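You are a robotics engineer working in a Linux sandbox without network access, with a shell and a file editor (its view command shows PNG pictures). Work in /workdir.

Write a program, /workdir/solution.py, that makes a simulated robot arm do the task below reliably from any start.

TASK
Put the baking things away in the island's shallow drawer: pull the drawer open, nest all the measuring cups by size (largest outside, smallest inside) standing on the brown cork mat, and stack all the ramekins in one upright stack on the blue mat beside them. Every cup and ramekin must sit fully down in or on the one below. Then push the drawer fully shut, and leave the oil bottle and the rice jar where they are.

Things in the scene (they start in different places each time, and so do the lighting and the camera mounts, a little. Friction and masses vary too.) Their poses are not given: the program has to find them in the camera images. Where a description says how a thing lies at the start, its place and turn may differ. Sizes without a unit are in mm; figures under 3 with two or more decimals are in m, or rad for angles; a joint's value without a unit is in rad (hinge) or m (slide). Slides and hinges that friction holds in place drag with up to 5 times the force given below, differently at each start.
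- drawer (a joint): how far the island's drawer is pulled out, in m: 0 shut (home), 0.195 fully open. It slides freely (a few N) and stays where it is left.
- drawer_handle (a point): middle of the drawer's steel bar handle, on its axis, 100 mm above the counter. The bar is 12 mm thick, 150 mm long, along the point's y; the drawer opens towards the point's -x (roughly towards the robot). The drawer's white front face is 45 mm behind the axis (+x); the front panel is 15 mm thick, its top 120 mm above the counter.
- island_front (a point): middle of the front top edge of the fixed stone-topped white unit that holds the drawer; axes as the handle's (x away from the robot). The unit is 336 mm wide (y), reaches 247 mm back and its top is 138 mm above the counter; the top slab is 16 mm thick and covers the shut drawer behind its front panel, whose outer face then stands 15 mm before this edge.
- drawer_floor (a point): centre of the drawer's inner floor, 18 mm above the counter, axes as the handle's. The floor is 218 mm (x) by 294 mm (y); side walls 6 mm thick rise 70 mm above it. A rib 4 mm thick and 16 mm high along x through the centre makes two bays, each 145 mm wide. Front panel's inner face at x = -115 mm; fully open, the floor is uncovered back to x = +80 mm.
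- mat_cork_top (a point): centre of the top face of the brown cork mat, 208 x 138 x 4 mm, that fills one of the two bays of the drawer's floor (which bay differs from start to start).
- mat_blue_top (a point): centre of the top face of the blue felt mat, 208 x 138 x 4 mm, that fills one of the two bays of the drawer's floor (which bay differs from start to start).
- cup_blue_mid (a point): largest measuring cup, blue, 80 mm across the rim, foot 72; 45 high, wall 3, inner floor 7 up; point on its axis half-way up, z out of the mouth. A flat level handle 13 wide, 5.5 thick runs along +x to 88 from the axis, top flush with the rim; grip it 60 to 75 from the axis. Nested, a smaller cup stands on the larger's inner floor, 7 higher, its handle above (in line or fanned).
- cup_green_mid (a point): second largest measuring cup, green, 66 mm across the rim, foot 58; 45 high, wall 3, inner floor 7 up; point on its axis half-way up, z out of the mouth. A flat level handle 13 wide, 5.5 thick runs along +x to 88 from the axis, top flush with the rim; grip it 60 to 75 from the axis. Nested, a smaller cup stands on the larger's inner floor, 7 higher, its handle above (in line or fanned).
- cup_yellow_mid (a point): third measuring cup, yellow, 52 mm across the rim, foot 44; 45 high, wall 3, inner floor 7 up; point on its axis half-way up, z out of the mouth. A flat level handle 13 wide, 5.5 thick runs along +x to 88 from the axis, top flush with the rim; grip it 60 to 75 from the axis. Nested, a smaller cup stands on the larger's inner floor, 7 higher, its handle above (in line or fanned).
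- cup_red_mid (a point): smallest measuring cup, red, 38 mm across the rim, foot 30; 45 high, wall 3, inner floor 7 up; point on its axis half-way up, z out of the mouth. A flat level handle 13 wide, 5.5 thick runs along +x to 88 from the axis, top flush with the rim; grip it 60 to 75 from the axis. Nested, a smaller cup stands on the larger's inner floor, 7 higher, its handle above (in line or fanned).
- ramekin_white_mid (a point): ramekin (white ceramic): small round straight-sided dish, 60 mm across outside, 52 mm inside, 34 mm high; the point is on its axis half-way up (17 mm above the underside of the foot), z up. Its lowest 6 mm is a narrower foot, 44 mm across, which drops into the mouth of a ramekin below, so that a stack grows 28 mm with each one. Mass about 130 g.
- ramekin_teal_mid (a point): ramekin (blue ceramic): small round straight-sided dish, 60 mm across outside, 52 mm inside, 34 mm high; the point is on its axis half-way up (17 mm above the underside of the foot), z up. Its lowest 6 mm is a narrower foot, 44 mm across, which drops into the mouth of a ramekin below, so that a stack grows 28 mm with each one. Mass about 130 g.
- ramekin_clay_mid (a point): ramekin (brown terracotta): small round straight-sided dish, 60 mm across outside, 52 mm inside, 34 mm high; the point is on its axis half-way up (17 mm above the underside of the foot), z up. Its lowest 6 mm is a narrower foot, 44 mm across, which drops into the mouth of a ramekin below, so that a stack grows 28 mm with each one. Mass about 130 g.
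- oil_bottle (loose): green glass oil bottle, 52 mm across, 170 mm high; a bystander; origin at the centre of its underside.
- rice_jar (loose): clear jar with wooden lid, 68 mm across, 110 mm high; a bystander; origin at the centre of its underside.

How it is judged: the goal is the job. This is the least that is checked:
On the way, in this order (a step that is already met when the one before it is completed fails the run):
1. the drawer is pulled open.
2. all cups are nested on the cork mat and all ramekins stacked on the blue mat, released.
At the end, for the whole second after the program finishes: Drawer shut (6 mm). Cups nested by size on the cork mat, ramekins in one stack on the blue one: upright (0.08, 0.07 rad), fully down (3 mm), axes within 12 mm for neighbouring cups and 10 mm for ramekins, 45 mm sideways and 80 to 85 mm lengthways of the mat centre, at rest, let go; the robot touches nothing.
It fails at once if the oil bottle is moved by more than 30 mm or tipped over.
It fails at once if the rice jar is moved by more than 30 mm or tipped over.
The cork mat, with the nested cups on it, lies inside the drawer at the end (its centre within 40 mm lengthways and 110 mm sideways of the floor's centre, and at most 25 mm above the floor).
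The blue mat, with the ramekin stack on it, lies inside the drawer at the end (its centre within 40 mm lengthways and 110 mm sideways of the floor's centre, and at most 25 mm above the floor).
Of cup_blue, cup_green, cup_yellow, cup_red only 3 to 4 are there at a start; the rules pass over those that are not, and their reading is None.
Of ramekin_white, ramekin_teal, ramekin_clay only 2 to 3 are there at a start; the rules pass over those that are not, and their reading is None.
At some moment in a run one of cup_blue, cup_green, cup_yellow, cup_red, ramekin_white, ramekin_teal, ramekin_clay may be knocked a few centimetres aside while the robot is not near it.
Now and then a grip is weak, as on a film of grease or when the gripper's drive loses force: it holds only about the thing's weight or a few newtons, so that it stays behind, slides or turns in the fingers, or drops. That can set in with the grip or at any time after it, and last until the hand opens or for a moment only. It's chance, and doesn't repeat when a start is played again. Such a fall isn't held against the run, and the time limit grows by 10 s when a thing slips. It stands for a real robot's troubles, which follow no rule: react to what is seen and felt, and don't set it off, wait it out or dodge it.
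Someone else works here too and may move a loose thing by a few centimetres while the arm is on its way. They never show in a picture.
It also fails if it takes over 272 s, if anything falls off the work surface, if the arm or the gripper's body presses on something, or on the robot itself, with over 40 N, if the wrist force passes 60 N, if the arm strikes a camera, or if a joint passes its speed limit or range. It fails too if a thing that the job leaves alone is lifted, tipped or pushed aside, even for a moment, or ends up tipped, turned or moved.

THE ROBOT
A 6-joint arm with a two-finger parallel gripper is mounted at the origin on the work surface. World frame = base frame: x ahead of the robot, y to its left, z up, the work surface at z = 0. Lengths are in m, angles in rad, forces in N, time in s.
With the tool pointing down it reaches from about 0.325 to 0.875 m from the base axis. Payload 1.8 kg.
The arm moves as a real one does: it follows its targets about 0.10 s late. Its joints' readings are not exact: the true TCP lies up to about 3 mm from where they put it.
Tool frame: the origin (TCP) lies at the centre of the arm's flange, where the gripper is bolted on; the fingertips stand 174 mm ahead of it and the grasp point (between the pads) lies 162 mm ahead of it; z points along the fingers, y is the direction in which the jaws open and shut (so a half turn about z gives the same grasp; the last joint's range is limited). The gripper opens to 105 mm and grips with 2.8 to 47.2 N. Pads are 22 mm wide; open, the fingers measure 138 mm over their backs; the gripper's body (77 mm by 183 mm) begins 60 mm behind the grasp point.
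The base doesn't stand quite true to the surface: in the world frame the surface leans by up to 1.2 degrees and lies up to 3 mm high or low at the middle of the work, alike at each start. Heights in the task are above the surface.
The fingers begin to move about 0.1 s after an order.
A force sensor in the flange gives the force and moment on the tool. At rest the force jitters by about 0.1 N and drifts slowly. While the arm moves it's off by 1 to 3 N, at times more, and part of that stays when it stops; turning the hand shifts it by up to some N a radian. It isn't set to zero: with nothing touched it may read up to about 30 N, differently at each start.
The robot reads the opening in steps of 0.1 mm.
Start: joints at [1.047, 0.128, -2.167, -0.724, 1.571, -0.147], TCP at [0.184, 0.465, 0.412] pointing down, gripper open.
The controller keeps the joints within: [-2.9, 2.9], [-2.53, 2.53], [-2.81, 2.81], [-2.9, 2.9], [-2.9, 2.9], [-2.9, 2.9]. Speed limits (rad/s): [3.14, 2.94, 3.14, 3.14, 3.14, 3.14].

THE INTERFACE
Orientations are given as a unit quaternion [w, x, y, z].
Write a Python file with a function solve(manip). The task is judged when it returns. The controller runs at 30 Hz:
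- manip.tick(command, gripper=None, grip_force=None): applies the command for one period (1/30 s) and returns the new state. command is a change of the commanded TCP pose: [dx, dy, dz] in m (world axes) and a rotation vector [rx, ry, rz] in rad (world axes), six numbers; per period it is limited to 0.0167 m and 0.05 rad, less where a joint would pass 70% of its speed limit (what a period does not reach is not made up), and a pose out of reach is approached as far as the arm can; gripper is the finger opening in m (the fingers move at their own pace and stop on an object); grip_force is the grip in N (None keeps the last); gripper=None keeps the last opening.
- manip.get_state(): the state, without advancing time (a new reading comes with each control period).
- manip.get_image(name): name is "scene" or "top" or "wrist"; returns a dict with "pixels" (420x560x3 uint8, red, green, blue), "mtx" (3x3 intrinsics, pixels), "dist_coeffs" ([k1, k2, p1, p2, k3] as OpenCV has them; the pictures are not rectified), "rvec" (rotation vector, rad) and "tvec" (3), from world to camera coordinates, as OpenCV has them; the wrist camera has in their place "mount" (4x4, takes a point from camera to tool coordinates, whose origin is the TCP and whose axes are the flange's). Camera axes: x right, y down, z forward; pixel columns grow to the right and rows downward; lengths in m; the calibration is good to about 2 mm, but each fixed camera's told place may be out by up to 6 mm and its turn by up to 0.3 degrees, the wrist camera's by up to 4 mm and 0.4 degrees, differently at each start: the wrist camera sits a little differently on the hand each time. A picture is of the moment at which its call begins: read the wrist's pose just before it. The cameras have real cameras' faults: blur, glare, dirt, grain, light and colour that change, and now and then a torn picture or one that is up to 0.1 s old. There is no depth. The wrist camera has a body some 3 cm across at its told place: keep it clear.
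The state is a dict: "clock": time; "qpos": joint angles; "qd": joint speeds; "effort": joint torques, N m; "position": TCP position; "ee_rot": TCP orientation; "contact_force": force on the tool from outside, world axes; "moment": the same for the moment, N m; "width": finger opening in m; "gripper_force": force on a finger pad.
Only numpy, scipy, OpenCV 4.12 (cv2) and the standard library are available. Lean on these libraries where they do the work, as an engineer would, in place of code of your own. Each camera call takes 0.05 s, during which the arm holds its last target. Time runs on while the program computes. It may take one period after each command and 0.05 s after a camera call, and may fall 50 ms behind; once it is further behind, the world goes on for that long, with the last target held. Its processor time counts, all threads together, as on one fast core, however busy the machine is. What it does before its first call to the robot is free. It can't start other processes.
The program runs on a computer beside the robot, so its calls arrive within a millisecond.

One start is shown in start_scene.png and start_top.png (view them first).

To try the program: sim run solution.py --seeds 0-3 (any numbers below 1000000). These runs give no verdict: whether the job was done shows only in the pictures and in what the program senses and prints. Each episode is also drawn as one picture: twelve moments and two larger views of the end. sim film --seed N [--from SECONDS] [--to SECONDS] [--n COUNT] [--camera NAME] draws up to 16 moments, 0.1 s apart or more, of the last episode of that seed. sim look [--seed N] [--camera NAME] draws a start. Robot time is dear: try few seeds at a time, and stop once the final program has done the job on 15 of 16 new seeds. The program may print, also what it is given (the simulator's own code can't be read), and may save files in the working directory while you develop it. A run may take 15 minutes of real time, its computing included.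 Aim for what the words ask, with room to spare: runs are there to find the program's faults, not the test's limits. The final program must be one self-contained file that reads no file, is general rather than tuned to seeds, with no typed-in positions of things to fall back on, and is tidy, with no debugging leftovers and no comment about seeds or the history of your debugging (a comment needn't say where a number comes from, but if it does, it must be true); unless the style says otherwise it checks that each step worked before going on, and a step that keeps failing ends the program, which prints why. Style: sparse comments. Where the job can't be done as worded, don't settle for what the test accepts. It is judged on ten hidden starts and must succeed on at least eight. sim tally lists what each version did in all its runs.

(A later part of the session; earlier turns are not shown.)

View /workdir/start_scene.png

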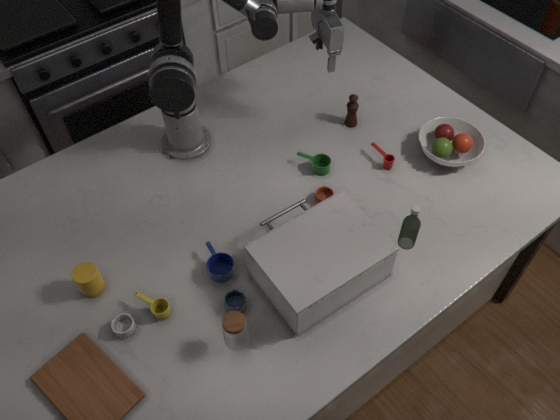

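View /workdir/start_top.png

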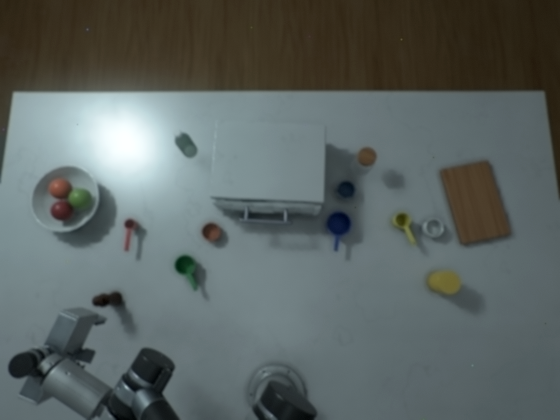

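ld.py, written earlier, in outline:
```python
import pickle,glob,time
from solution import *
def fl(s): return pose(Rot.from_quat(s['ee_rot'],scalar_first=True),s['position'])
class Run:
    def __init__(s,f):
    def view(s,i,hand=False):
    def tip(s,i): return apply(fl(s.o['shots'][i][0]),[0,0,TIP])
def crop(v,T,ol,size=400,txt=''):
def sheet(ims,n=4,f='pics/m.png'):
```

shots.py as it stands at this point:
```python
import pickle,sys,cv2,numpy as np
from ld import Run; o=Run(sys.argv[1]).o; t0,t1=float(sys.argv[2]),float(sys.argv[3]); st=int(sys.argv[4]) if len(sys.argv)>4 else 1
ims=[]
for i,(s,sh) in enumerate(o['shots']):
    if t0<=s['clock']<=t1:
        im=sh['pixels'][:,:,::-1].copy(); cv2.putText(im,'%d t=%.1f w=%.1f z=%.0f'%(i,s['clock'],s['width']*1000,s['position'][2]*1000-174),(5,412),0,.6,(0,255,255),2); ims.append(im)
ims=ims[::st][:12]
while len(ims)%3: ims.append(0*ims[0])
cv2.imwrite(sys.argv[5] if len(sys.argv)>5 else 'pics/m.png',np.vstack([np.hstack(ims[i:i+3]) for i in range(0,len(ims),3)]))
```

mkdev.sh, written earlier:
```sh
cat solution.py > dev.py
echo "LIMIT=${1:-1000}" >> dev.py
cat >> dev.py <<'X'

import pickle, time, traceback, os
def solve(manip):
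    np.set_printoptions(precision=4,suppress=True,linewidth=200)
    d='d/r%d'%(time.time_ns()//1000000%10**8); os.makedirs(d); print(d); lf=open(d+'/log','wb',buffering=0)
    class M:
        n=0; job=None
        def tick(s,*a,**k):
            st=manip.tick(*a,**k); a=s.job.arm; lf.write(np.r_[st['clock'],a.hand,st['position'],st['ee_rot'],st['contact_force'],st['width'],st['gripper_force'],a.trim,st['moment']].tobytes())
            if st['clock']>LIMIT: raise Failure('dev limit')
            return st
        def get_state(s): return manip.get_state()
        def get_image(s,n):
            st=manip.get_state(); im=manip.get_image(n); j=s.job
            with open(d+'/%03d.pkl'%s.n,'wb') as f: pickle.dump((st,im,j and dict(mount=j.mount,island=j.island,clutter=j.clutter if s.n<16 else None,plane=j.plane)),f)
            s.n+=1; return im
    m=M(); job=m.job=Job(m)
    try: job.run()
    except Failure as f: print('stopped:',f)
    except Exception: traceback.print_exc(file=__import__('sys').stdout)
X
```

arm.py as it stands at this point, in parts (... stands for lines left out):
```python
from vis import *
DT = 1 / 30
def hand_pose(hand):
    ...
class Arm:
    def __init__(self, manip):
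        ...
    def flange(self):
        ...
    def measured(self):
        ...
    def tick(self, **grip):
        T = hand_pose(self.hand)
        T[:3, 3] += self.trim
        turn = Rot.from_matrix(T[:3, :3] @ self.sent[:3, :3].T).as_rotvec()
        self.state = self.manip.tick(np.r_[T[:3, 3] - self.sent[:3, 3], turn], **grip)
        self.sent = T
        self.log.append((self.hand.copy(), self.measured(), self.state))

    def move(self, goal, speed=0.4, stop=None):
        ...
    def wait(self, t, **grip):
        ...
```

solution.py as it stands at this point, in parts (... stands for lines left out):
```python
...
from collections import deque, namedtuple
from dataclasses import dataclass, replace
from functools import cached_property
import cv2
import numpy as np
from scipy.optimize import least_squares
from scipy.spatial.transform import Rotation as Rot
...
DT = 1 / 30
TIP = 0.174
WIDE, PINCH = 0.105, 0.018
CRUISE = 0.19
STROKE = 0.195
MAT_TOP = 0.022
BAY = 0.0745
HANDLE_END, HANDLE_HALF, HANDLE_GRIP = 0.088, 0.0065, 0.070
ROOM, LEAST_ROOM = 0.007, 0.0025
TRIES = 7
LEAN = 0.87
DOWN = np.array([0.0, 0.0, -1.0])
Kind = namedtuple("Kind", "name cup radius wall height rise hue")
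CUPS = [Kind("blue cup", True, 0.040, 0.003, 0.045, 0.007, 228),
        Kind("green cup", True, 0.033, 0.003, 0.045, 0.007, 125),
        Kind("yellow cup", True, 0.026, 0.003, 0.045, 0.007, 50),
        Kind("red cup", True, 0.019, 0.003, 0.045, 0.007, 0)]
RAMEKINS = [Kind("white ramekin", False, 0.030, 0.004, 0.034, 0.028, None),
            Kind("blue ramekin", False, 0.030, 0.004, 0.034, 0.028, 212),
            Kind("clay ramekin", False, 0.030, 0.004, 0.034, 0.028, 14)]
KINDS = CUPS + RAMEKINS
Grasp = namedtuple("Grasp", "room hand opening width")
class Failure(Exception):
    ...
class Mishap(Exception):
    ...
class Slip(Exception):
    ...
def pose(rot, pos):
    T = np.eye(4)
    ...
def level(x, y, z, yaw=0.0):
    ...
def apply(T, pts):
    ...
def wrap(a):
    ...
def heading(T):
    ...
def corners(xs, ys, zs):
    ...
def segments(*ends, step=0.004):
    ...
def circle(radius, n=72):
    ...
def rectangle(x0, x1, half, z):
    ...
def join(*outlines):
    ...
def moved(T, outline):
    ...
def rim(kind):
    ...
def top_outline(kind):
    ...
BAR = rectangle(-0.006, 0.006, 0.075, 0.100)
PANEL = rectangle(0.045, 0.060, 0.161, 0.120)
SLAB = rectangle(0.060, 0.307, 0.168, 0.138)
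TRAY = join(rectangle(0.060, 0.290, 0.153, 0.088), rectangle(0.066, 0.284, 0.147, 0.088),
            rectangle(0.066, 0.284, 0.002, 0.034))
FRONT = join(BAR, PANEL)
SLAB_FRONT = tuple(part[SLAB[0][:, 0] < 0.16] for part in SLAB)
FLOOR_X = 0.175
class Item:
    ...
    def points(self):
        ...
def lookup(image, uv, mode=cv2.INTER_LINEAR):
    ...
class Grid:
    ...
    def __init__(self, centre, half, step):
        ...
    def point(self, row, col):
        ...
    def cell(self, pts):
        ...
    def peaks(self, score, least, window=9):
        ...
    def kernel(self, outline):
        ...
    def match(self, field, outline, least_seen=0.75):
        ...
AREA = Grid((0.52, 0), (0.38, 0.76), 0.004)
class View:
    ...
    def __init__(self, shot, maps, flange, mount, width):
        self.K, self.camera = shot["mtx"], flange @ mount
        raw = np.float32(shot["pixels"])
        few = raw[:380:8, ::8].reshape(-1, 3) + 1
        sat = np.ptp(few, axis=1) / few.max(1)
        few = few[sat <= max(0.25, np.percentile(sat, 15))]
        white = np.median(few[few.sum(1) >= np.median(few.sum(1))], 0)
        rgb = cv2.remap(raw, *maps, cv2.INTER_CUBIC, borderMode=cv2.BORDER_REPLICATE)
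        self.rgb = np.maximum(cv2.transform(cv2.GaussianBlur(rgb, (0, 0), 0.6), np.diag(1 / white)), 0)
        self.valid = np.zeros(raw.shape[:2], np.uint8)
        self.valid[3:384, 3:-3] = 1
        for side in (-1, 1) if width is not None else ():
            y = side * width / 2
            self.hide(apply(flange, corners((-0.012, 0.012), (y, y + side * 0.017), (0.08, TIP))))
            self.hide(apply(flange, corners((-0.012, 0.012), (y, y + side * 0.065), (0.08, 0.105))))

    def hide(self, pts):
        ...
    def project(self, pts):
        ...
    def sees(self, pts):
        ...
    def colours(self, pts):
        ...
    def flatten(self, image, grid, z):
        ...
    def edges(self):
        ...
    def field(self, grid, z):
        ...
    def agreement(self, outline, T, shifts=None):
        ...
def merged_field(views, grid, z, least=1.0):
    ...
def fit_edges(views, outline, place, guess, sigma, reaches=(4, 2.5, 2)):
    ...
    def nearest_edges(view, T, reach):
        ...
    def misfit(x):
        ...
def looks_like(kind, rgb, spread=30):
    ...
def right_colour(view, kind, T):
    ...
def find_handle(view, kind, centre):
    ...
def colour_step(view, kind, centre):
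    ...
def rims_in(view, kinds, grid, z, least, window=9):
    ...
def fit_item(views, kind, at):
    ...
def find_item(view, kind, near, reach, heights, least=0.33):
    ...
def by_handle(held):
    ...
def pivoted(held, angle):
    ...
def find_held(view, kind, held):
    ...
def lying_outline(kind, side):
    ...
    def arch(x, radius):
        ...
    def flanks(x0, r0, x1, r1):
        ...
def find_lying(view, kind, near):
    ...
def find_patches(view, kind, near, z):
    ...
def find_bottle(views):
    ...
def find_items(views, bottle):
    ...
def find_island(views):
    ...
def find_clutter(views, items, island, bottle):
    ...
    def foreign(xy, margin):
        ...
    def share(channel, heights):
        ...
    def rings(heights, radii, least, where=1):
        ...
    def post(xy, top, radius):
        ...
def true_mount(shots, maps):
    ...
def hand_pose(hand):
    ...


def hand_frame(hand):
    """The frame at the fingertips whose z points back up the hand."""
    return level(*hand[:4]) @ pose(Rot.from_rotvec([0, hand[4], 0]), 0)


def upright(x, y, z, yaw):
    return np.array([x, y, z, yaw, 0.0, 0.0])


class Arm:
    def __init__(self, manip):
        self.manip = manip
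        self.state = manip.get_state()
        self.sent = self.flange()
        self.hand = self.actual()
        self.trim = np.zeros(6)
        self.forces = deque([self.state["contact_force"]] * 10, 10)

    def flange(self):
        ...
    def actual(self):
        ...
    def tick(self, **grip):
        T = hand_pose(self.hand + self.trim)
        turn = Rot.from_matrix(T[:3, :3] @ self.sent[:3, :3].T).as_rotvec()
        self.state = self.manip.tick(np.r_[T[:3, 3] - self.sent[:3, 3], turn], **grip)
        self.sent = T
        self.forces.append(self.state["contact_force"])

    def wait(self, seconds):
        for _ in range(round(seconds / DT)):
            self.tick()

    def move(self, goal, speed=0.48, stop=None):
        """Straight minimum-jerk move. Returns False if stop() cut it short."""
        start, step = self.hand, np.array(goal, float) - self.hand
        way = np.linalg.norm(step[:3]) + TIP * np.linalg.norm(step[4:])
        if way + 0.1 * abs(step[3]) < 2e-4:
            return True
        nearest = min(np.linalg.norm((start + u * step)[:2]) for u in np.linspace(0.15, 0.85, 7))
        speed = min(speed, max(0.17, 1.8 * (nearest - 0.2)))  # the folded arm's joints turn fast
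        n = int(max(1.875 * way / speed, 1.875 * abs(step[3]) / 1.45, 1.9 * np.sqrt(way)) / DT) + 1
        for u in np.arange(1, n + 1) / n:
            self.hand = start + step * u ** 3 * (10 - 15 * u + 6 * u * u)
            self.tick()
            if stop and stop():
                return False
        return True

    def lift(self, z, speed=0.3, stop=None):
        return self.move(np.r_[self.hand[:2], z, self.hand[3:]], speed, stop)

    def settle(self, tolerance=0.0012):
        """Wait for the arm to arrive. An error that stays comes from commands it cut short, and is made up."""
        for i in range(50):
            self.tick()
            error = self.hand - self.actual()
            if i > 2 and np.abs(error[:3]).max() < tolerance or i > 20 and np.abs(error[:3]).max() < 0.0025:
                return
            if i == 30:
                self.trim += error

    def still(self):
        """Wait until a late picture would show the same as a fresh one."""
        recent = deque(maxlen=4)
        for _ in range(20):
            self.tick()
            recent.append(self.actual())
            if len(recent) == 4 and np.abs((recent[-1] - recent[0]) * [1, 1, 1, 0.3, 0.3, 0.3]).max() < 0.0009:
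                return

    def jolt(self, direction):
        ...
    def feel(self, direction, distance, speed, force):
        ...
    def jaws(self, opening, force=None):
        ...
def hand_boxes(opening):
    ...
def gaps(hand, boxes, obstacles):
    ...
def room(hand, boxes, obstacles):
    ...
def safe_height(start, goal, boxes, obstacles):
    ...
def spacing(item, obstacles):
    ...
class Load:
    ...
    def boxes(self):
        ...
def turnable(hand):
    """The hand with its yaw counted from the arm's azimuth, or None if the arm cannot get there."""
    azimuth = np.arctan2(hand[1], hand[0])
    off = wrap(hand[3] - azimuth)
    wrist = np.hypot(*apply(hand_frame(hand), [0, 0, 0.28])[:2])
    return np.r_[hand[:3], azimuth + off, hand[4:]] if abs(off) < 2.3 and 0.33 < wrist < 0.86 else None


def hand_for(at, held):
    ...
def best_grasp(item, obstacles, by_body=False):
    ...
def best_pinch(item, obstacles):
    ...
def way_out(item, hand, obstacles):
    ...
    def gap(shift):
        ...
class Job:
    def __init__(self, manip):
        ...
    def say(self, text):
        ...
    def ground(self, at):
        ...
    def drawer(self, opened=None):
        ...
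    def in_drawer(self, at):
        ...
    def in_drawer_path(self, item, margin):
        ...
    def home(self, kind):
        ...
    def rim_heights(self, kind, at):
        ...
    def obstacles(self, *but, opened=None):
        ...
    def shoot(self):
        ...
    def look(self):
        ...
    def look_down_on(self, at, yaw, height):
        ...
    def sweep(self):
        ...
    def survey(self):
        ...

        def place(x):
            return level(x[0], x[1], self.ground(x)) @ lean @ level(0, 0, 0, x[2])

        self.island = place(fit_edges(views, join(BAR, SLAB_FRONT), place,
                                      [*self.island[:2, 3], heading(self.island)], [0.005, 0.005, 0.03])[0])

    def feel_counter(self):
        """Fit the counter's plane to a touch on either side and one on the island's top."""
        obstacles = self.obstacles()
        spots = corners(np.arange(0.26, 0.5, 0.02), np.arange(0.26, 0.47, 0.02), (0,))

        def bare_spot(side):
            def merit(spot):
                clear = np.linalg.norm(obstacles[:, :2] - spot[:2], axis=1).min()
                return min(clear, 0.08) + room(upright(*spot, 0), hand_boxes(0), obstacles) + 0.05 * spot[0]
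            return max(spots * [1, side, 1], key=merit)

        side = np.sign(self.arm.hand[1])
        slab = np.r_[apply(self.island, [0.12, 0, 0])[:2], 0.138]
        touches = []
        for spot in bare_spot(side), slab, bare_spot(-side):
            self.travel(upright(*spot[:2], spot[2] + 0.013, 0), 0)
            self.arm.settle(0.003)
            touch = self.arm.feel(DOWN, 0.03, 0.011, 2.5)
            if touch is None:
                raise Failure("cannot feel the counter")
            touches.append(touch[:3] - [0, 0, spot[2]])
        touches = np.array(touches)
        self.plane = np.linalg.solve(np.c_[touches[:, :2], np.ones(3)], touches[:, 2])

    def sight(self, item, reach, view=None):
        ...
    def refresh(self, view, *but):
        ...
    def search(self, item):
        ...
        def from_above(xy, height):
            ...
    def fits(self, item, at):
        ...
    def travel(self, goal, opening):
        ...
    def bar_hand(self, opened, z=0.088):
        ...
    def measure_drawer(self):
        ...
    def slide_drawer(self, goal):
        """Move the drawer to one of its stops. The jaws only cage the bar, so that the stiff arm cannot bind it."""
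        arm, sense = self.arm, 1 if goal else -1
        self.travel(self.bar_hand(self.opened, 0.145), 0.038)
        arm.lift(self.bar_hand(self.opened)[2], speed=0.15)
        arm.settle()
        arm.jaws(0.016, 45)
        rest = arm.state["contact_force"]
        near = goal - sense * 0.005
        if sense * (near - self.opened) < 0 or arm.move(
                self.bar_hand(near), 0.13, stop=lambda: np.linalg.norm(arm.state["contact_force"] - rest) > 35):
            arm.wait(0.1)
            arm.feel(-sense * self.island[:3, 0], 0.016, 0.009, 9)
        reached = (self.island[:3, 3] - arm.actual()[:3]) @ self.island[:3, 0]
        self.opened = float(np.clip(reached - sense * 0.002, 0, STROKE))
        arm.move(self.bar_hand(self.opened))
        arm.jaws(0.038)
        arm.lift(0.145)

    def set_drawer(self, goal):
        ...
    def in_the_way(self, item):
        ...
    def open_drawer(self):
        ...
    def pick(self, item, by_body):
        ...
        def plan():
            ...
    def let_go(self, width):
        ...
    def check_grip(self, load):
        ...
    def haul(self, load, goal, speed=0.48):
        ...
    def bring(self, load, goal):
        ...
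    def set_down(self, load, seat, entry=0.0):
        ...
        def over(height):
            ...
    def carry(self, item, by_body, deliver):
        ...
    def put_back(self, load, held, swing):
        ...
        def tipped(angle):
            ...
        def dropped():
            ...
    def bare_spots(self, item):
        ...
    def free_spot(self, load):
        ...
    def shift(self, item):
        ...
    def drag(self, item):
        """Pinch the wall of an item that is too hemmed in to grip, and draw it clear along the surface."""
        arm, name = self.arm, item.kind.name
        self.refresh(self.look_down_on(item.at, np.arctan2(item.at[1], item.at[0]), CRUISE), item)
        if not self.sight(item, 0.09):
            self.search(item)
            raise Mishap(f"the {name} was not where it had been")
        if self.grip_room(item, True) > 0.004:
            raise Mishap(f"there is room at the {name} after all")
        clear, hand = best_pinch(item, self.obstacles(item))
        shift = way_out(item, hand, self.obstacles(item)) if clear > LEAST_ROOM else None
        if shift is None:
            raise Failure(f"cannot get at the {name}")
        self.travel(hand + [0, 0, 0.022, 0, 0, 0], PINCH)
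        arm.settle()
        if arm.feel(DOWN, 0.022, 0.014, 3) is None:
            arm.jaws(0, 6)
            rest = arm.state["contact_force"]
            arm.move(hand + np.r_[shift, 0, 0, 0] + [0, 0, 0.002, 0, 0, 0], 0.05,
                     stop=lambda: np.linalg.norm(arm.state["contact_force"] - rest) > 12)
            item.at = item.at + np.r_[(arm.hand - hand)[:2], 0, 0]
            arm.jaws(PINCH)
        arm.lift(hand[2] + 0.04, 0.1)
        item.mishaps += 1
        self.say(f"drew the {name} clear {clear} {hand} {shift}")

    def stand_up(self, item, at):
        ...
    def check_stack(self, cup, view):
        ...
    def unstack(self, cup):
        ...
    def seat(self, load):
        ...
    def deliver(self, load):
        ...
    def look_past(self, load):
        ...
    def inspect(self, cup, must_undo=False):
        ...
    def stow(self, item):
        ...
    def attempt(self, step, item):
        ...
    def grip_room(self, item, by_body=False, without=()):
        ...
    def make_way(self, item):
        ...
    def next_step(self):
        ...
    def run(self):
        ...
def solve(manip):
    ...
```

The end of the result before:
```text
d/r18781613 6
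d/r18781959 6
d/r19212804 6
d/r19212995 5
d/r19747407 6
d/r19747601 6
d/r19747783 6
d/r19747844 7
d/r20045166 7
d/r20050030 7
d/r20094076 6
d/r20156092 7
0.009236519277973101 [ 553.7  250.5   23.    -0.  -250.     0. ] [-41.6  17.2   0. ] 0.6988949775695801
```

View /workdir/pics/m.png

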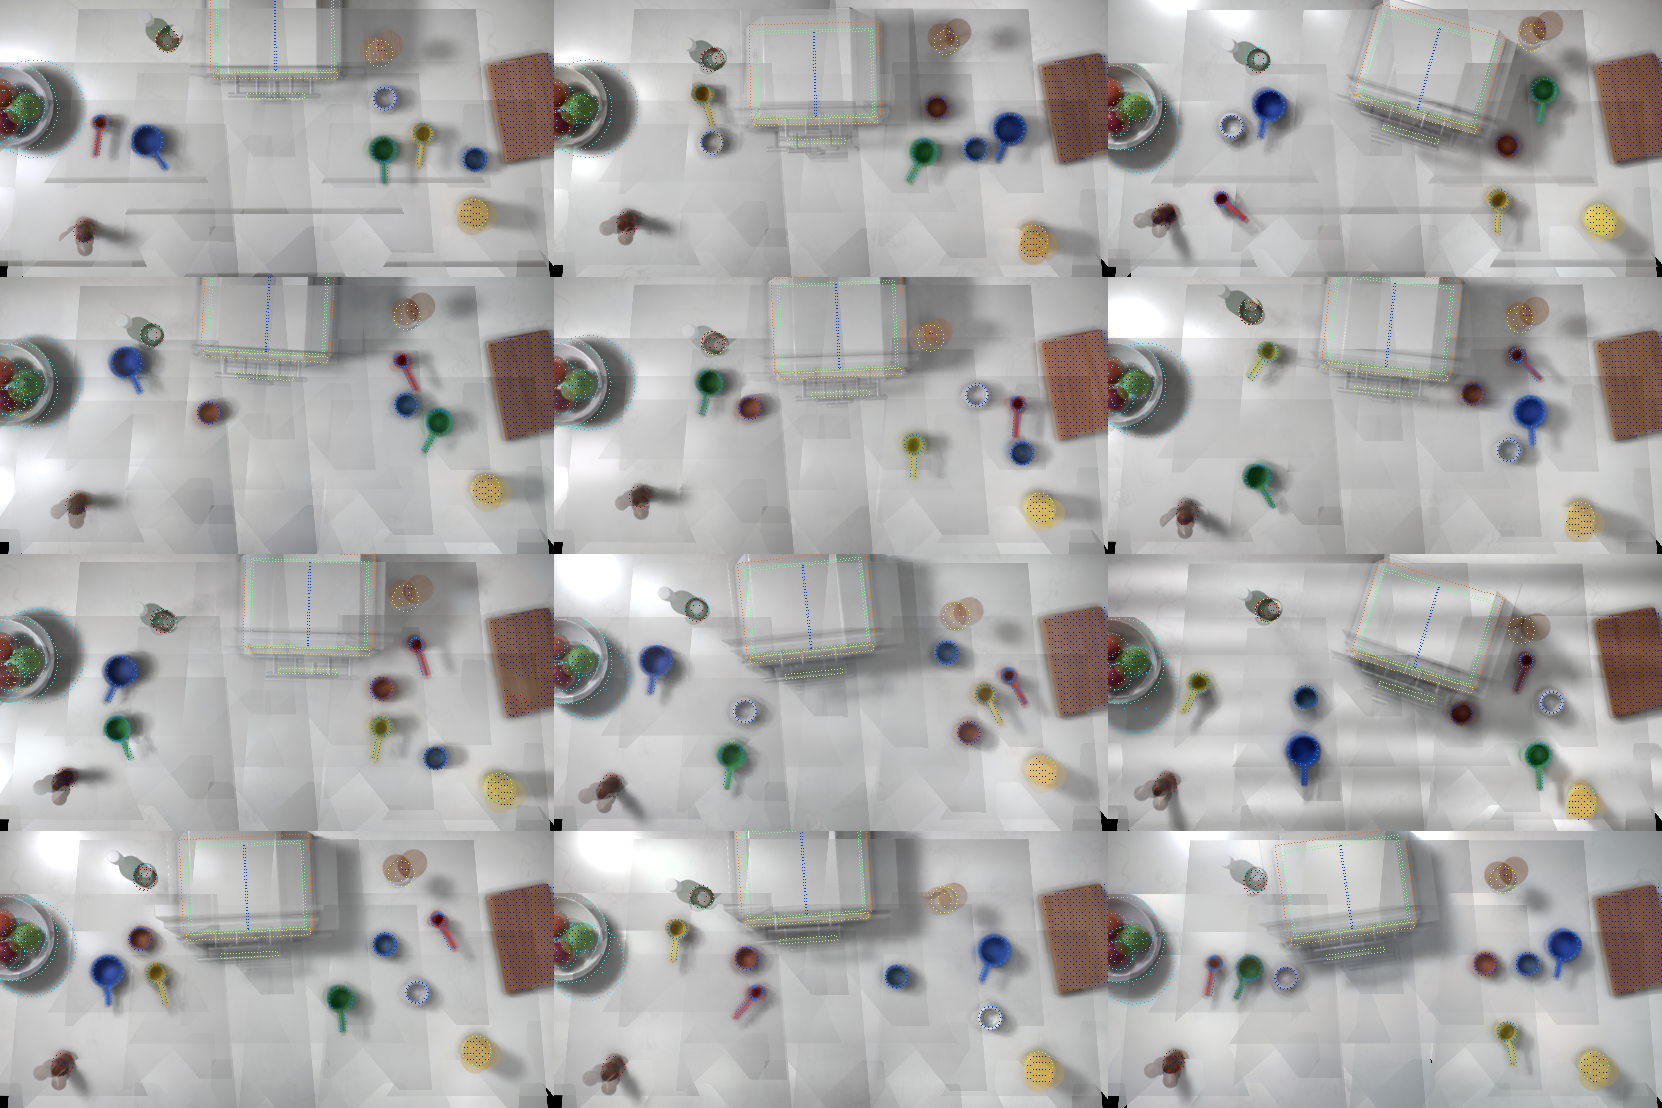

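```bash
cd /workdir; python3 - <<'E'
exec(open('ed.py').read())
rep("        self.valid[3:384, 3:-3] = 1\n","        body_row = int(self.project(apply(flange, [0.0385, 0, 0.066]))[1])\n        self.valid[3:body_row - 5, 3:-3] = 1\n")
save()
E
python3 -c "
from ld import *
for d in ('d/r18781613','d/r18781959','d/r19212804'):
  v=Run(d).view(1); print(np.nonzero(v.valid[:,270])[0].max(), np.argmax(np.abs(np.diff(v.rgb[360:,250:290].mean((1,2))))[:45])+360)"
cat > inj_tip.py <<'E'

_bring=Job.bring; _done=set()
def bring(self,load,goal):
    k=load.item.kind
    if self.opened>.1 and k not in _done and (k.cup or not _done):
        _done.add(k); a=self.arm
        spot=next(s for s,ar in self.bare_spots(load.item) if np.linalg.norm(ar[:,:2]-s[:2],axis=1).min()>.1 and room(np.r_[s[:2],.15,np.arctan2(s[1],s[0]),1.1,0],hand_boxes(WIDE),ar)>.02 and np.hypot(*s[:2])<.55)
        a.lift(.24); az=np.arctan2(spot[1],spot[0]); a.move(upright(*spot[:2],.24,az)); a.move(np.r_[spot[:2],.24,az,1.1 if k.cup else 1.3,0]); a.lift(.15 if k.cup else .07); a.jaws(load.width+.02); a.wait(.3); a.lift(.24); a.move(upright(*a.hand[:4])); a.jaws(0)
        load.held=load.held*[0,1,1,1]; self.say('INJECTED '+k.name); raise Slip(None)
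    return _bring(self,load,goal)
Job.bring=bring
E
sh mkdev.sh; cp dev.py dev1.py; cat inj_tip.py >> dev1.py; rm -r d/r1974784* d/r19747601 d/r19747407; F="grep -v -e seat.room -e put.away -e .check. -e plane"; (sim run dev.py --seeds 15 | $F > o1.txt &  sim run dev1.py --seeds 4,11 | $F > o2.txt; wait); cat o1.txt o2.txt
```

```text
361 373
384 391
358 392
seed 15: ran (196.12 s, 2.77 s of it while the program computed)
  peaks (forces smoothed over 0.04 s; joint_speed as a share of its limit): {'wrist_N': 28.58, 'joint_speed': 0.66}; upsets: ['ramekin_white knocked at 34.1 s']
  printed:
    d/r21015237
      15.2 s  found clay ramekin, blue cup, red cup, yellow cup, blue ramekin, green cup, white ramekin
      35.9 s  no room to grip the white ramekin
      44.8 s  drew the white ramekin clear 0.007619570065539774 [ 0.5542  0.25    0.0227  0.     -0.25    0.    ] [-0.0416  0.0172  0.    ]
      55.6 s  moved the white ramekin out of the way (array([-0.2,  0.5, -0.3]), array([   -0.5,    -0.3,    20.2, -2534.1]))
      71.6 s  drawer is 195.0 mm out 195.0
     146.8 s  SLIP (array([ 0.0699, -0.0003,  0.01  ,  3.1416]), np.float64(0.19999999999999998)) held [ 0.0699 -0.0003  0.01    3.1416] width 0.01258 was 0.01258 force 34.99991297721863
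     154.1 s  the yellow cup slipped
     194.8 s  drawer is -3.0 mm out 0.0
     194.8 s  done
seed 15 drawn, picture: /workdir/pics/film_44_15.png
1 run
seed 4: stopped at 57.27 s: the arm or the gripper's body pressed on something with over 40 N (gripper body/arm wrist3 on tea_tin_c0) (57.27 s, 2.13 s of it while the program computed)
  peaks (forces smoothed over 0.04 s; joint_speed as a share of its limit): {'wrist_N': 44.11, 'joint_speed': 0.69}
  printed:
    d/r21014467
      15.2 s  found red cup, blue cup, green cup, yellow cup, blue ramekin, white ramekin
      47.7 s  drawer is 194.2 mm out 195.0
seed 11: stopped at 228.24 s: the force at the wrist passed 60 N (228.24 s, 2.89 s of it while the program computed)
  peaks (forces smoothed over 0.04 s; joint_speed as a share of its limit): {'wrist_N': 61.27, 'joint_speed': 0.7}; upsets: ['ramekin_white knocked at 23.2 s']
  printed:
    d/r21014679
      15.2 s  found blue cup, red cup, clay ramekin, yellow cup, green cup, white ramekin
      45.2 s  drawer is 193.0 mm out 195.0
      59.1 s  INJECTED clay ramekin
      61.0 s  the clay ramekin slipped
      97.2 s  INJECTED blue cup
      98.6 s  the blue cup slipped
     103.9 s  SLIP (array([0.0708, 0.0003, 0.011 , 3.1477]), np.float64(0.13999999999999999)) held [0.0708 0.0003 0.011  3.1477] width 0.01258 was 0.01258 force 34.9999076128006
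     107.6 s  the blue cup slipped
     129.6 s  INJECTED green cup
     131.0 s  the green cup slipped
     155.0 s  INJECTED yellow cup
     156.5 s  the yellow cup slipped
     164.3 s  moved the yellow cup out of the way (array([ 1.8,  0.1, -0. ]), array([  -1.2,    0.2,   20.5, 3139.1]))
     189.0 s  INJECTED red cup
     191.8 s  lying? [ 0.5586 -0.297 ] 0.5965707208791564 [ 0.5568 -0.296   0.0181  5.8321]
     205.8 s  stood the red cup up [ 0.555  -0.3     0.0184  0.3044 -0.87    0.    ]
     207.1 s  the red cup slipped
seed 4 drawn, picture: /workdir/pics/film_46_4.png
seed 11 drawn, picture: /workdir/pics/film_46_11.png
2 run
```

```bash
cd /workdir; python3 shots.py d/r21014679 186 230 1; sim film --seed 11 --from 192 --to 208 --n 16; sim film --seed 11 --from 218 --to 228.2 --n 12; python3 -c "
from ld import *
r=Run('d/r21014679'); trace(r,226,230,2); r=Run('d/r21014467'); print(r.L[-1,:7]*1000)"
```

View /workdir/pics/m.png

View /workdir/pics/film_46_4.png

```text
picture: /workdir/pics/part_0_11.png
picture: /workdir/pics/part_1_11.png
226.03 [448.  -44.  168.6] err [3.3 3.5 0.1] F [0. 0. 0.] w 49.6 0.0 trim [-25.5  11.2   1.3]
226.09 [446.3 -42.  167.9] err [ 3.7  3.2 -0.4] F [-0.3  0.  -0.1] w 41.0 0.0 trim [-25.5  11.2   1.3]
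226.16 [444.1 -39.6 167. ] err [ 4.   3.6 -1.1] F [-0.3 -0.8  0.4] w 38.8 0.0 trim [-25.5  11.2   1.3]
226.22 [441.6 -36.7 166. ] err [ 4.2  4.3 -1.8] F [-0.6  0.1 -0.2] w 38.2 0.0 trim [-25.5  11.2   1.3]
226.29 [438.8 -33.4 164.9] err [ 4.7  5.2 -1.8] F [-0.2 -0.7 -0.5] w 38.0 0.0 trim [-25.5  11.2   1.3]
226.36 [435.6 -29.8 163.6] err [ 5.6  6.2 -1. ] F [-0.2 -1.9 -0.4] w 38.0 0.0 trim [-25.5  11.2   1.3]
226.43 [432.2 -25.9 162.2] err [6.8 7.4 0.4] F [-0.9 -1.4  0.3] w 38.0 0.0 trim [-25.5  11.2   1.3]
226.49 [428.6 -21.8 160.8] err [6.9 8.9 0.9] F [-0.1 -1.9  0.9] w 38.0 0.0 trim [-25.5  11.2   1.3]
226.56 [424.9 -17.4 159.2] err [ 6.2 10.8  0.9] F [-0. -2.  0.] w 38.0 0.0 trim [-25.5  11.2   1.3]
226.62 [421.  -13.  157.7] err [ 5.4 12.7  1. ] F [-0.8 -2.6  0.9] w 38.0 0.0 trim [-25.5  11.2   1.3]
226.69 [417.2  -8.6 156.1] err [ 4.2 14.7  1. ] F [ 1.2 -2.5 -0.6] w 38.0 0.0 trim [-25.5  11.2   1.3]
226.76 [413.4  -4.2 154.6] err [ 2.7 16.7  1.1] F [ 2.1 -2.1 -0.9] w 38.0 0.0 trim [-25.5  11.2   1.3]
226.82 [409.7   0.  153.1] err [ 1.  18.7  1.1] F [ 1.9 -2.2  0.2] w 38.0 0.0 trim [-25.5  11.2   1.3]
226.89 [406.1   4.1 151.7] err [-0.8 21.   1.1] F [ 2.3 -2.5  0.6] w 38.0 0.0 trim [-25.5  11.2   1.3]
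226.96 [402.9   7.9 150.4] err [-2.8 23.3  1.1] F [ 2.2 -2.9  0.2] w 38.0 0.0 trim [-25.5  11.2   1.3]
227.03 [399.9  11.3 149.1] err [-4.9 24.9  1. ] F [ 2.9 -2.3 -0.5] w 38.0 0.0 trim [-25.5  11.2   1.3]
227.09 [397.2  14.4 148.1] err [-7.1 26.4  0.9] F [ 3.4 -2.1 -0.3] w 38.0 0.0 trim [-25.5  11.2   1.3]
227.16 [394.9  17.  147.1] err [-9.2 27.8  0.7] F [ 3.  -2.6 -0.9] w 38.0 0.0 trim [-25.5  11.2   1.3]
227.22 [392.9  19.3 146.4] err [-11.2  29.    0.5] F [ 3.2 -2.  -0.3] w 38.0 0.0 trim [-25.5  11.2   1.3]
227.29 [391.4  21.  145.7] err [-13.   30.1   0.2] F [ 3.5 -2.4 -0.1] w 38.0 0.0 trim [-25.5  11.2   1.3]
227.36 [390.2  22.4 145.3] err [-14.6  31.1   0. ] F [ 3.9 -2.3 -0. ] w 38.0 0.0 trim [-25.5  11.2   1.3]
227.43 [389.4  23.3 144.9] err [-16.   32.   -0.2] F [ 4.1 -2.9  0.1] w 38.0 0.0 trim [-25.5  11.2   1.3]
227.49 [388.9  23.9 144.7] err [-17.3  32.7  -0.5] F [ 3.6 -3.3 -0.3] w 38.0 0.0 trim [-25.5  11.2   1.3]
227.56 [388.7  24.1 144.6] err [-18.7  33.4  -0.8] F [ 3.6 -2.2 -0.6] w 38.0 0.0 trim [-25.5  11.2   1.3]
227.62 [388.6  24.2 144.6] err [-19.5  34.1  -0.7] F [ 3.6 -2.1 -0.7] w 38.0 0.0 trim [-25.5  11.2   1.3]
227.69 [388.6  24.2 144.6] err [-20.   34.6  -0.4] F [ 4.2 -2.8 -0.6] w 38.0 0.0 trim [-25.5  11.2   1.3]
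227.76 [388.6  24.2 143.4] err [-20.1  34.8   1. ] F [ 3.8 -2.4 -0.6] w 38.0 0.0 trim [-25.5  11.2   1.3]
227.82 [388.6  24.2 140. ] err [-20.6  35.    4.1] F [ 4.1 -2.7 -0.4] w 38.0 0.0 trim [-25.5  11.2   1.3]
227.89 [388.6  24.2 133.9] err [-21.3  35.2   9. ] F [ 3.3 -2.6  0.1] w 38.0 0.0 trim [-25.5  11.2   1.3]
227.96 [388.6  24.2 125.6] err [-20.2  35.2  14.2] F [ 3.  -2.3  1.3] w 38.0 0.0 trim [-25.5  11.2   1.3]
228.03 [388.6  24.2 116.1] err [-19.8  35.2  16.9] F [ 3.7 -1.8  0.3] w 38.0 0.0 trim [-25.5  11.2   1.3]
228.09 [388.6  24.2 106.6] err [-20.   35.2  17.2] F [ 3.4 -3.2 -0.3] w 38.0 0.0 trim [-25.5  11.2   1.3]
228.16 [388.6  24.2  98.3] err [-20.4  35.3  15.2] F [ 3.4 -2.6 -0.6] w 38.0 0.0 trim [-25.5  11.2   1.3]
228.22 [388.6  24.2  92.2] err [-13.5  34.6  16.6] F [ 0.4 -5.8 75.3] w 37.9 36.1 trim [-25.5  11.2   1.3]
[57250.    345.   -375.     78.3  -827.   1300.      0. ]
```

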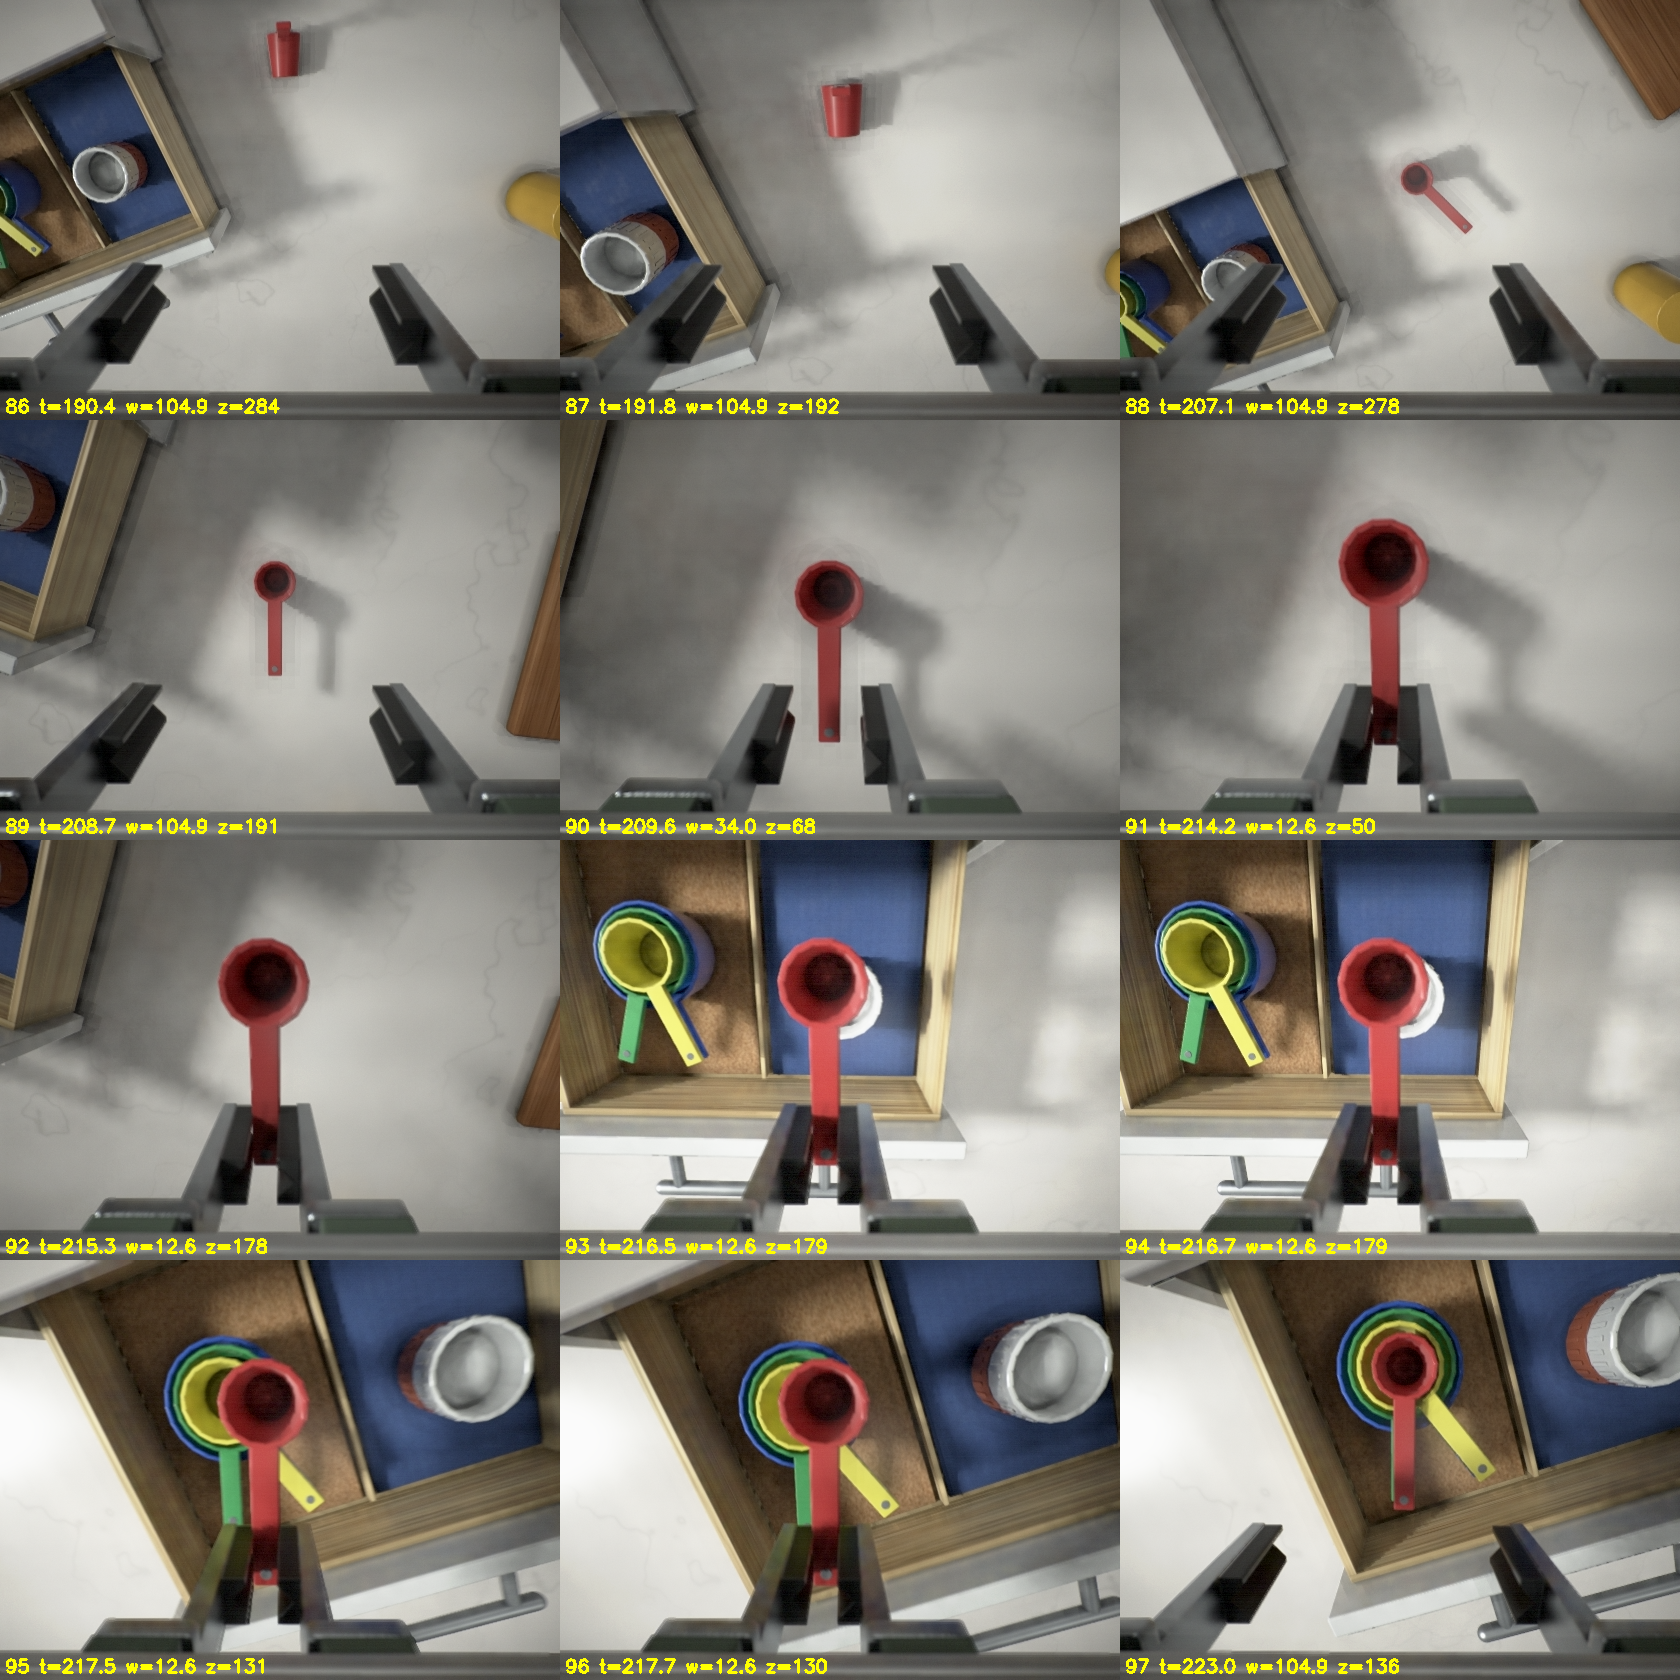

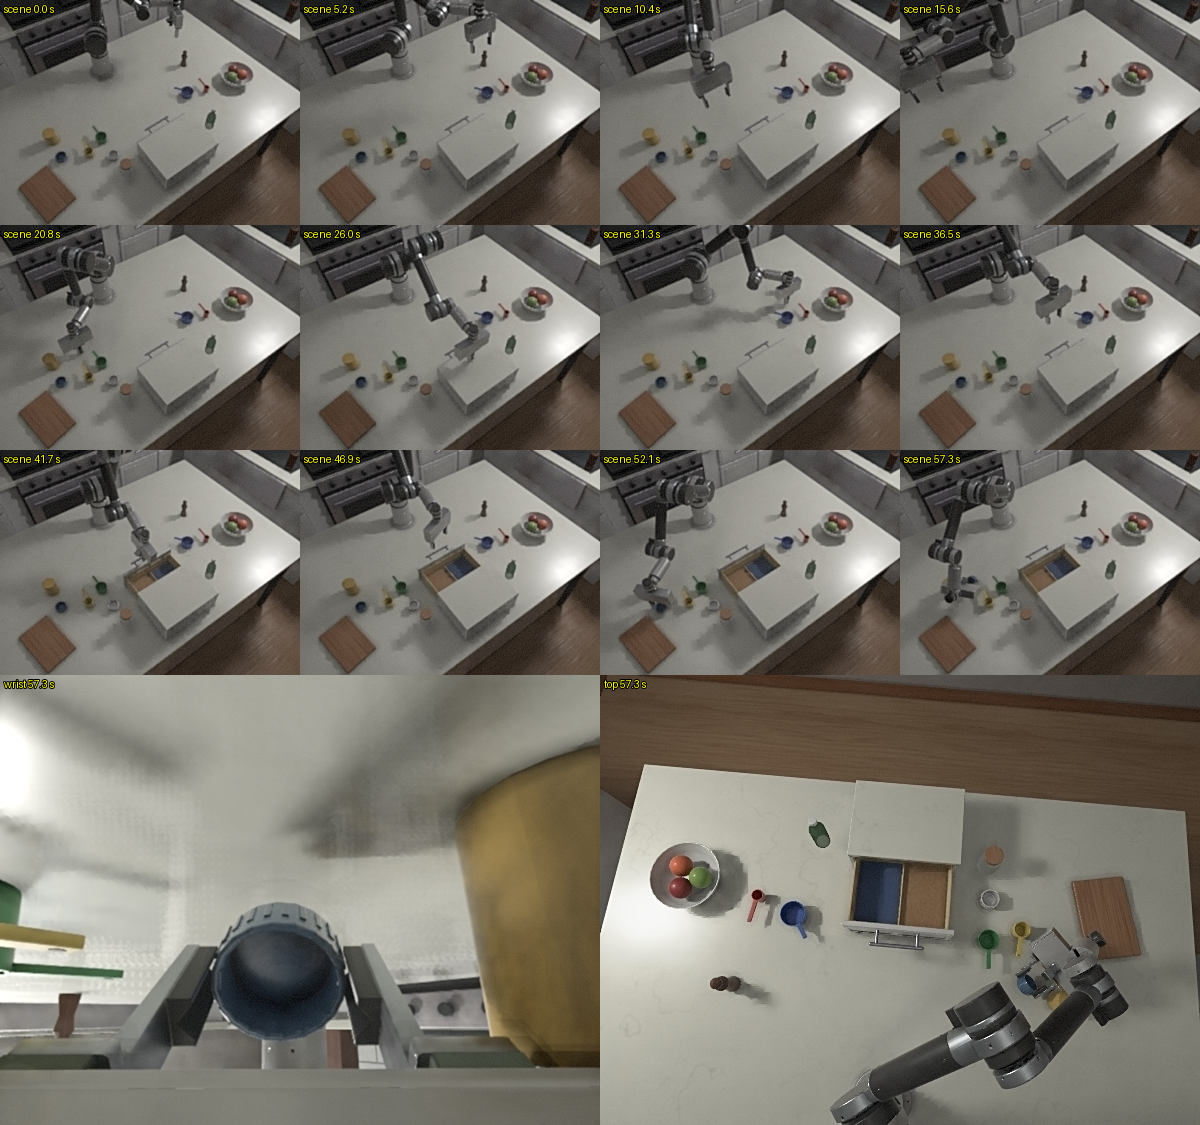

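```bash
cd /workdir; python3 - <<'E'
exec(open('ed.py').read())
rep("        self.trim = np.zeros(6)\n","")
rep("hand_pose(self.hand + self.trim)","hand_pose(self.hand)")
between("    def move(self, goal","    def lift(",'''    def glide(self, goal, speed, stop=None):
        """Straight minimum-jerk move. Returns False if stop() cut it short."""
        start, step = self.hand, np.array(goal, float) - self.hand
        way = np.linalg.norm(step[:3]) + 0.3 * np.linalg.norm(step[4:])
        twist = max(abs(step[3]), abs(step[3] - np.arctan2(goal[1], goal[0]) + np.arctan2(start[1], start[0])) / 1.2)
        if way + 0.1 * twist < 2e-4:
            return True
        nearest = min(wrist_reach(start + u * step) for u in np.linspace(0.15, 0.85, 7))
        speed = min(speed, max(0.17, 1.7 * (nearest - 0.2)))  # the folded arm's joints turn fast
        n = int(max(1.875 * way / speed, 1.875 * twist / 1.45, 1.9 * np.sqrt(way)) / DT) + 1
        for u in np.arange(1, n + 1) / n:
            self.hand = start + step * u ** 3 * (10 - 15 * u + 6 * u * u)
            self.tick()
            if stop and stop():
                return False
        return True

    def move(self, goal, speed=0.48, stop=None):
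        if not self.glide(goal, speed, stop):
            return False
        if self.error() > 0.011:
            self.settle(0.003)
        return True

''')
between("    def settle(self","    def still(",'''    def error(self):
        return np.abs((self.hand - self.actual()) * [1, 1, 1, 0.15, 0.15, 0.15]).max()

    def settle(self, tolerance=0.0012):
        """Wait for the arm to arrive. An error that stays comes from commands it cut short, and is made up."""
        for _ in range(3):
            for i in range(27):
                self.tick()
                if i > 2 and self.error() < (tolerance if i < 18 else max(tolerance, 0.0025)):
                    return
            goal, self.hand, self.sent = self.hand, self.actual(), self.flange()
            print("RESYNC", self.state["clock"], 1000 * (goal - self.hand))
            self.glide(goal, 0.06)

''')
rep('''def upright(''','''def wrist_reach(hand):
    return np.hypot(*apply(hand_frame(hand), [0, 0, 0.28])[:2])


def upright(''')
rep("    wrist = np.hypot(*apply(hand_frame(hand), [0, 0, 0.28])[:2])\n","")
rep("0.33 < wrist < 0.86","0.33 < wrist_reach(hand) < 0.86")
rep('''        self.travel(self.bar_hand(self.opened, 0.145), 0.038)
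''','''        self.travel(self.bar_hand(self.opened, 0.145), 0.038)
        arm.settle(0.003)
''')
between("    def feel_counter(","        touches = np.array(touches)",'''    def bare_patch(self, side):
        """Hover over a place on one side of the island where the fingers can touch the counter."""
        spots = corners(np.arange(0.3, 0.52, 0.02), side * np.arange(0.26, 0.47, 0.02), (0,))

        def merit(spot):
            clear = np.linalg.norm(obstacles[:, :2] - spot[:2], axis=1).min()
            return min(clear, 0.07) + room(upright(*spot, 0), hand_boxes(0), obstacles) + 0.05 * spot[0]

        obstacles = self.obstacles()
        spot = max(spots, key=merit)
        self.travel(upright(*spot[:2], CRUISE, 0), WIDE)
        self.refresh(self.look())
        obstacles = self.obstacles()
        best = max(spots, key=merit)
        return spot if merit(spot) > merit(best) - 0.015 else best

    def feel_counter(self):
        """Fit the counter's plane to a touch on either side and one on the island's top."""
        start = np.sign(self.arm.hand[1])
        touches = []
        for side in start, 0, -start:
            spot = self.bare_patch(side) if side else np.r_[apply(self.island, [0.12, 0, 0])[:2], 0.138]
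            self.travel(upright(*spot[:2], spot[2] + 0.013, 0), 0)
            self.arm.settle(0.003)
            touch = self.arm.feel(DOWN, 0.03, 0.011, 2.5)
            if touch is None:
                raise Failure("cannot feel the counter")
            touches.append(touch[:3] - [0, 0, spot[2]])
''')
rep('''        if shift is None:
            raise Failure(f"cannot get at the {name}")
''','''        if shift is None:
            if self.opened < STROKE / 2 or self.in_drawer(item.at):
                raise Failure(f"cannot get at the {name}")
            item.mishaps += 2
            self.say(f"the open drawer is in the way of the {name}")
            self.set_drawer(0.0)
            return self.open_drawer()
''')
save()
E
sed -i 's/a.trim,/np.zeros(6),/' mkdev.sh
cat > inj_drop.py <<'E'

import random
_haul=Job.haul; _done=set(); _rng=random.Random()
def haul(self,load,goal,speed=0.48):
    k=load.item.kind; a=self.arm
    if self.opened>.1 and k not in _done and len(_done)<3 and np.linalg.norm((goal-a.hand)[:2])>.1 and _rng.random()<.45:
        _done.add(k); u=_rng.uniform(.35,.95); st=a.hand.copy()
        def stop():
            if np.linalg.norm((a.hand-st)[:2])>u*np.linalg.norm((goal-st)[:2]): return True
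        a.move(goal,speed,stop=stop); a.jaws(load.width+.006); a.wait(.15); a.jaws(0); self.say('INJECTED %s %s'%(k.name,apply(np.linalg.inv(self.drawer()),apply(level(*a.hand[:4]),load.held[:3]))-[FLOOR_X,0,0])); self.check_grip(load)
    return _haul(self,load,goal,speed)
Job.haul=haul
E
sh mkdev.sh; cp dev.py dev1.py; cat inj_drop.py >> dev1.py; rm -r d/r2101* d/r20094076 d/r20045166; F="grep -v -e seat.room -e put.away -e .check. -e plane"; sim run dev1.py --seeds 4,7,9,11 | $F
```

```text
seed 4: ran (194.9 s, 3.3 s of it while the program computed)
  peaks (forces smoothed over 0.04 s; joint_speed as a share of its limit): {'wrist_N': 30.22, 'joint_speed': 0.54}
  printed:
    d/r21741571
      16.4 s  found red cup, blue cup, green cup, yellow cup, blue ramekin, white ramekin
      49.4 s  drawer is 194.1 mm out 195.0
      58.2 s  INJECTED blue ramekin [-0.0519 -0.0821  0.1363]
      60.1 s  the blue ramekin slipped
      67.7 s  drew the blue ramekin clear 0.02875916219066266 [ 0.5643 -0.0674  0.046   0.      0.      0.    ] [-0.   -0.03  0.  ]
      86.2 s  INJECTED white ramekin [-0.0102 -0.1556  0.199 ]
      88.4 s  the white ramekin slipped
      93.7 s  missed the white ramekin
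      98.0 s  missed the white ramekin
     102.9 s  missed the white ramekin
     107.2 s  missed the white ramekin
     116.2 s  moved the white ramekin out of the way (array([-0.4,  0.5,  0.2]), array([ 0.1,  0.9, 20.9, 39.4]))
     193.6 s  drawer is -1.0 mm out 0.0
     193.6 s  done
seed 7: ran (89.88 s, 2.46 s of it while the program computed)
  peaks (forces smoothed over 0.04 s; joint_speed as a share of its limit): {'wrist_N': 35.64, 'joint_speed': 0.47}; upsets: ['cup_red knocked at 30.2 s']
  printed:
    d/r21741195
      16.4 s  found red cup, clay ramekin, blue cup, green cup, blue ramekin
      38.4 s  SLIP (array([ 0.0025, -0.0005,  0.0082, -0.3211]), 0.0) held [ 0.0031 -0.0011  0.0202 -0.3211] width 0.058164 was 0.058311999999999996 force 2.4301990872845636
      39.4 s  the clay ramekin slipped
      46.6 s  moved the clay ramekin out of the way (array([ 0.8,  0.3, -0.1]), array([  -0.5,    0.4,   20.2, -323.6]))
      61.0 s  drawer is 194.0 mm out 195.0
      84.9 s  INJECTED blue ramekin [-0.022   0.041   0.1286]
      86.9 s  the blue ramekin slipped
    stopped: cannot get at the blue ramekin
seed 9: ran (97.2 s, 3.07 s of it while the program computed)
  peaks (forces smoothed over 0.04 s; joint_speed as a share of its limit): {'wrist_N': 33.61, 'joint_speed': 0.47}; upsets: ['cup_blue was moved 22 mm at 30.6 s', 'ramekin_clay knocked at 39.2 s']
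  printed:
    d/r21741386
      16.4 s  found red cup, clay ramekin, blue cup, yellow cup, white ramekin, green cup, blue ramekin
      40.9 s  moved the white ramekin out of the way (array([ 0.6,  0.7, -0.1]), array([  -0.9,    0.2,   20.2, -440.7]))
      55.3 s  drawer is 194.7 mm out 195.0
      92.3 s  INJECTED blue ramekin [-0.023  -0.1379  0.1679]
      94.1 s  the blue ramekin slipped
    stopped: cannot get at the blue ramekin
seed 11: ran (109.76 s, 2.91 s of it while the program computed)
  peaks (forces smoothed over 0.04 s; joint_speed as a share of its limit): {'wrist_N': 37.66, 'joint_speed': 0.54}; upsets: ['ramekin_white knocked at 23.5 s']
  printed:
    d/r21741278
      16.4 s  found blue cup, red cup, yellow cup, clay ramekin, white ramekin, green cup
      47.7 s  drawer is 193.1 mm out 195.0
      68.9 s  INJECTED white ramekin [-0.0324 -0.2214  0.1995]
      70.9 s  the white ramekin slipped
     105.0 s  INJECTED green cup [0.0046 0.1395 0.1684]
     107.0 s  the green cup slipped
    stopped: cannot get at the green cup
seed 4 drawn, picture: /workdir/pics/film_50_4.png
seed 7 drawn, picture: /workdir/pics/film_50_7.png
seed 9 drawn, picture: /workdir/pics/film_50_9.png
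seed 11 drawn, picture: /workdir/pics/film_50_11.png
4 run
```

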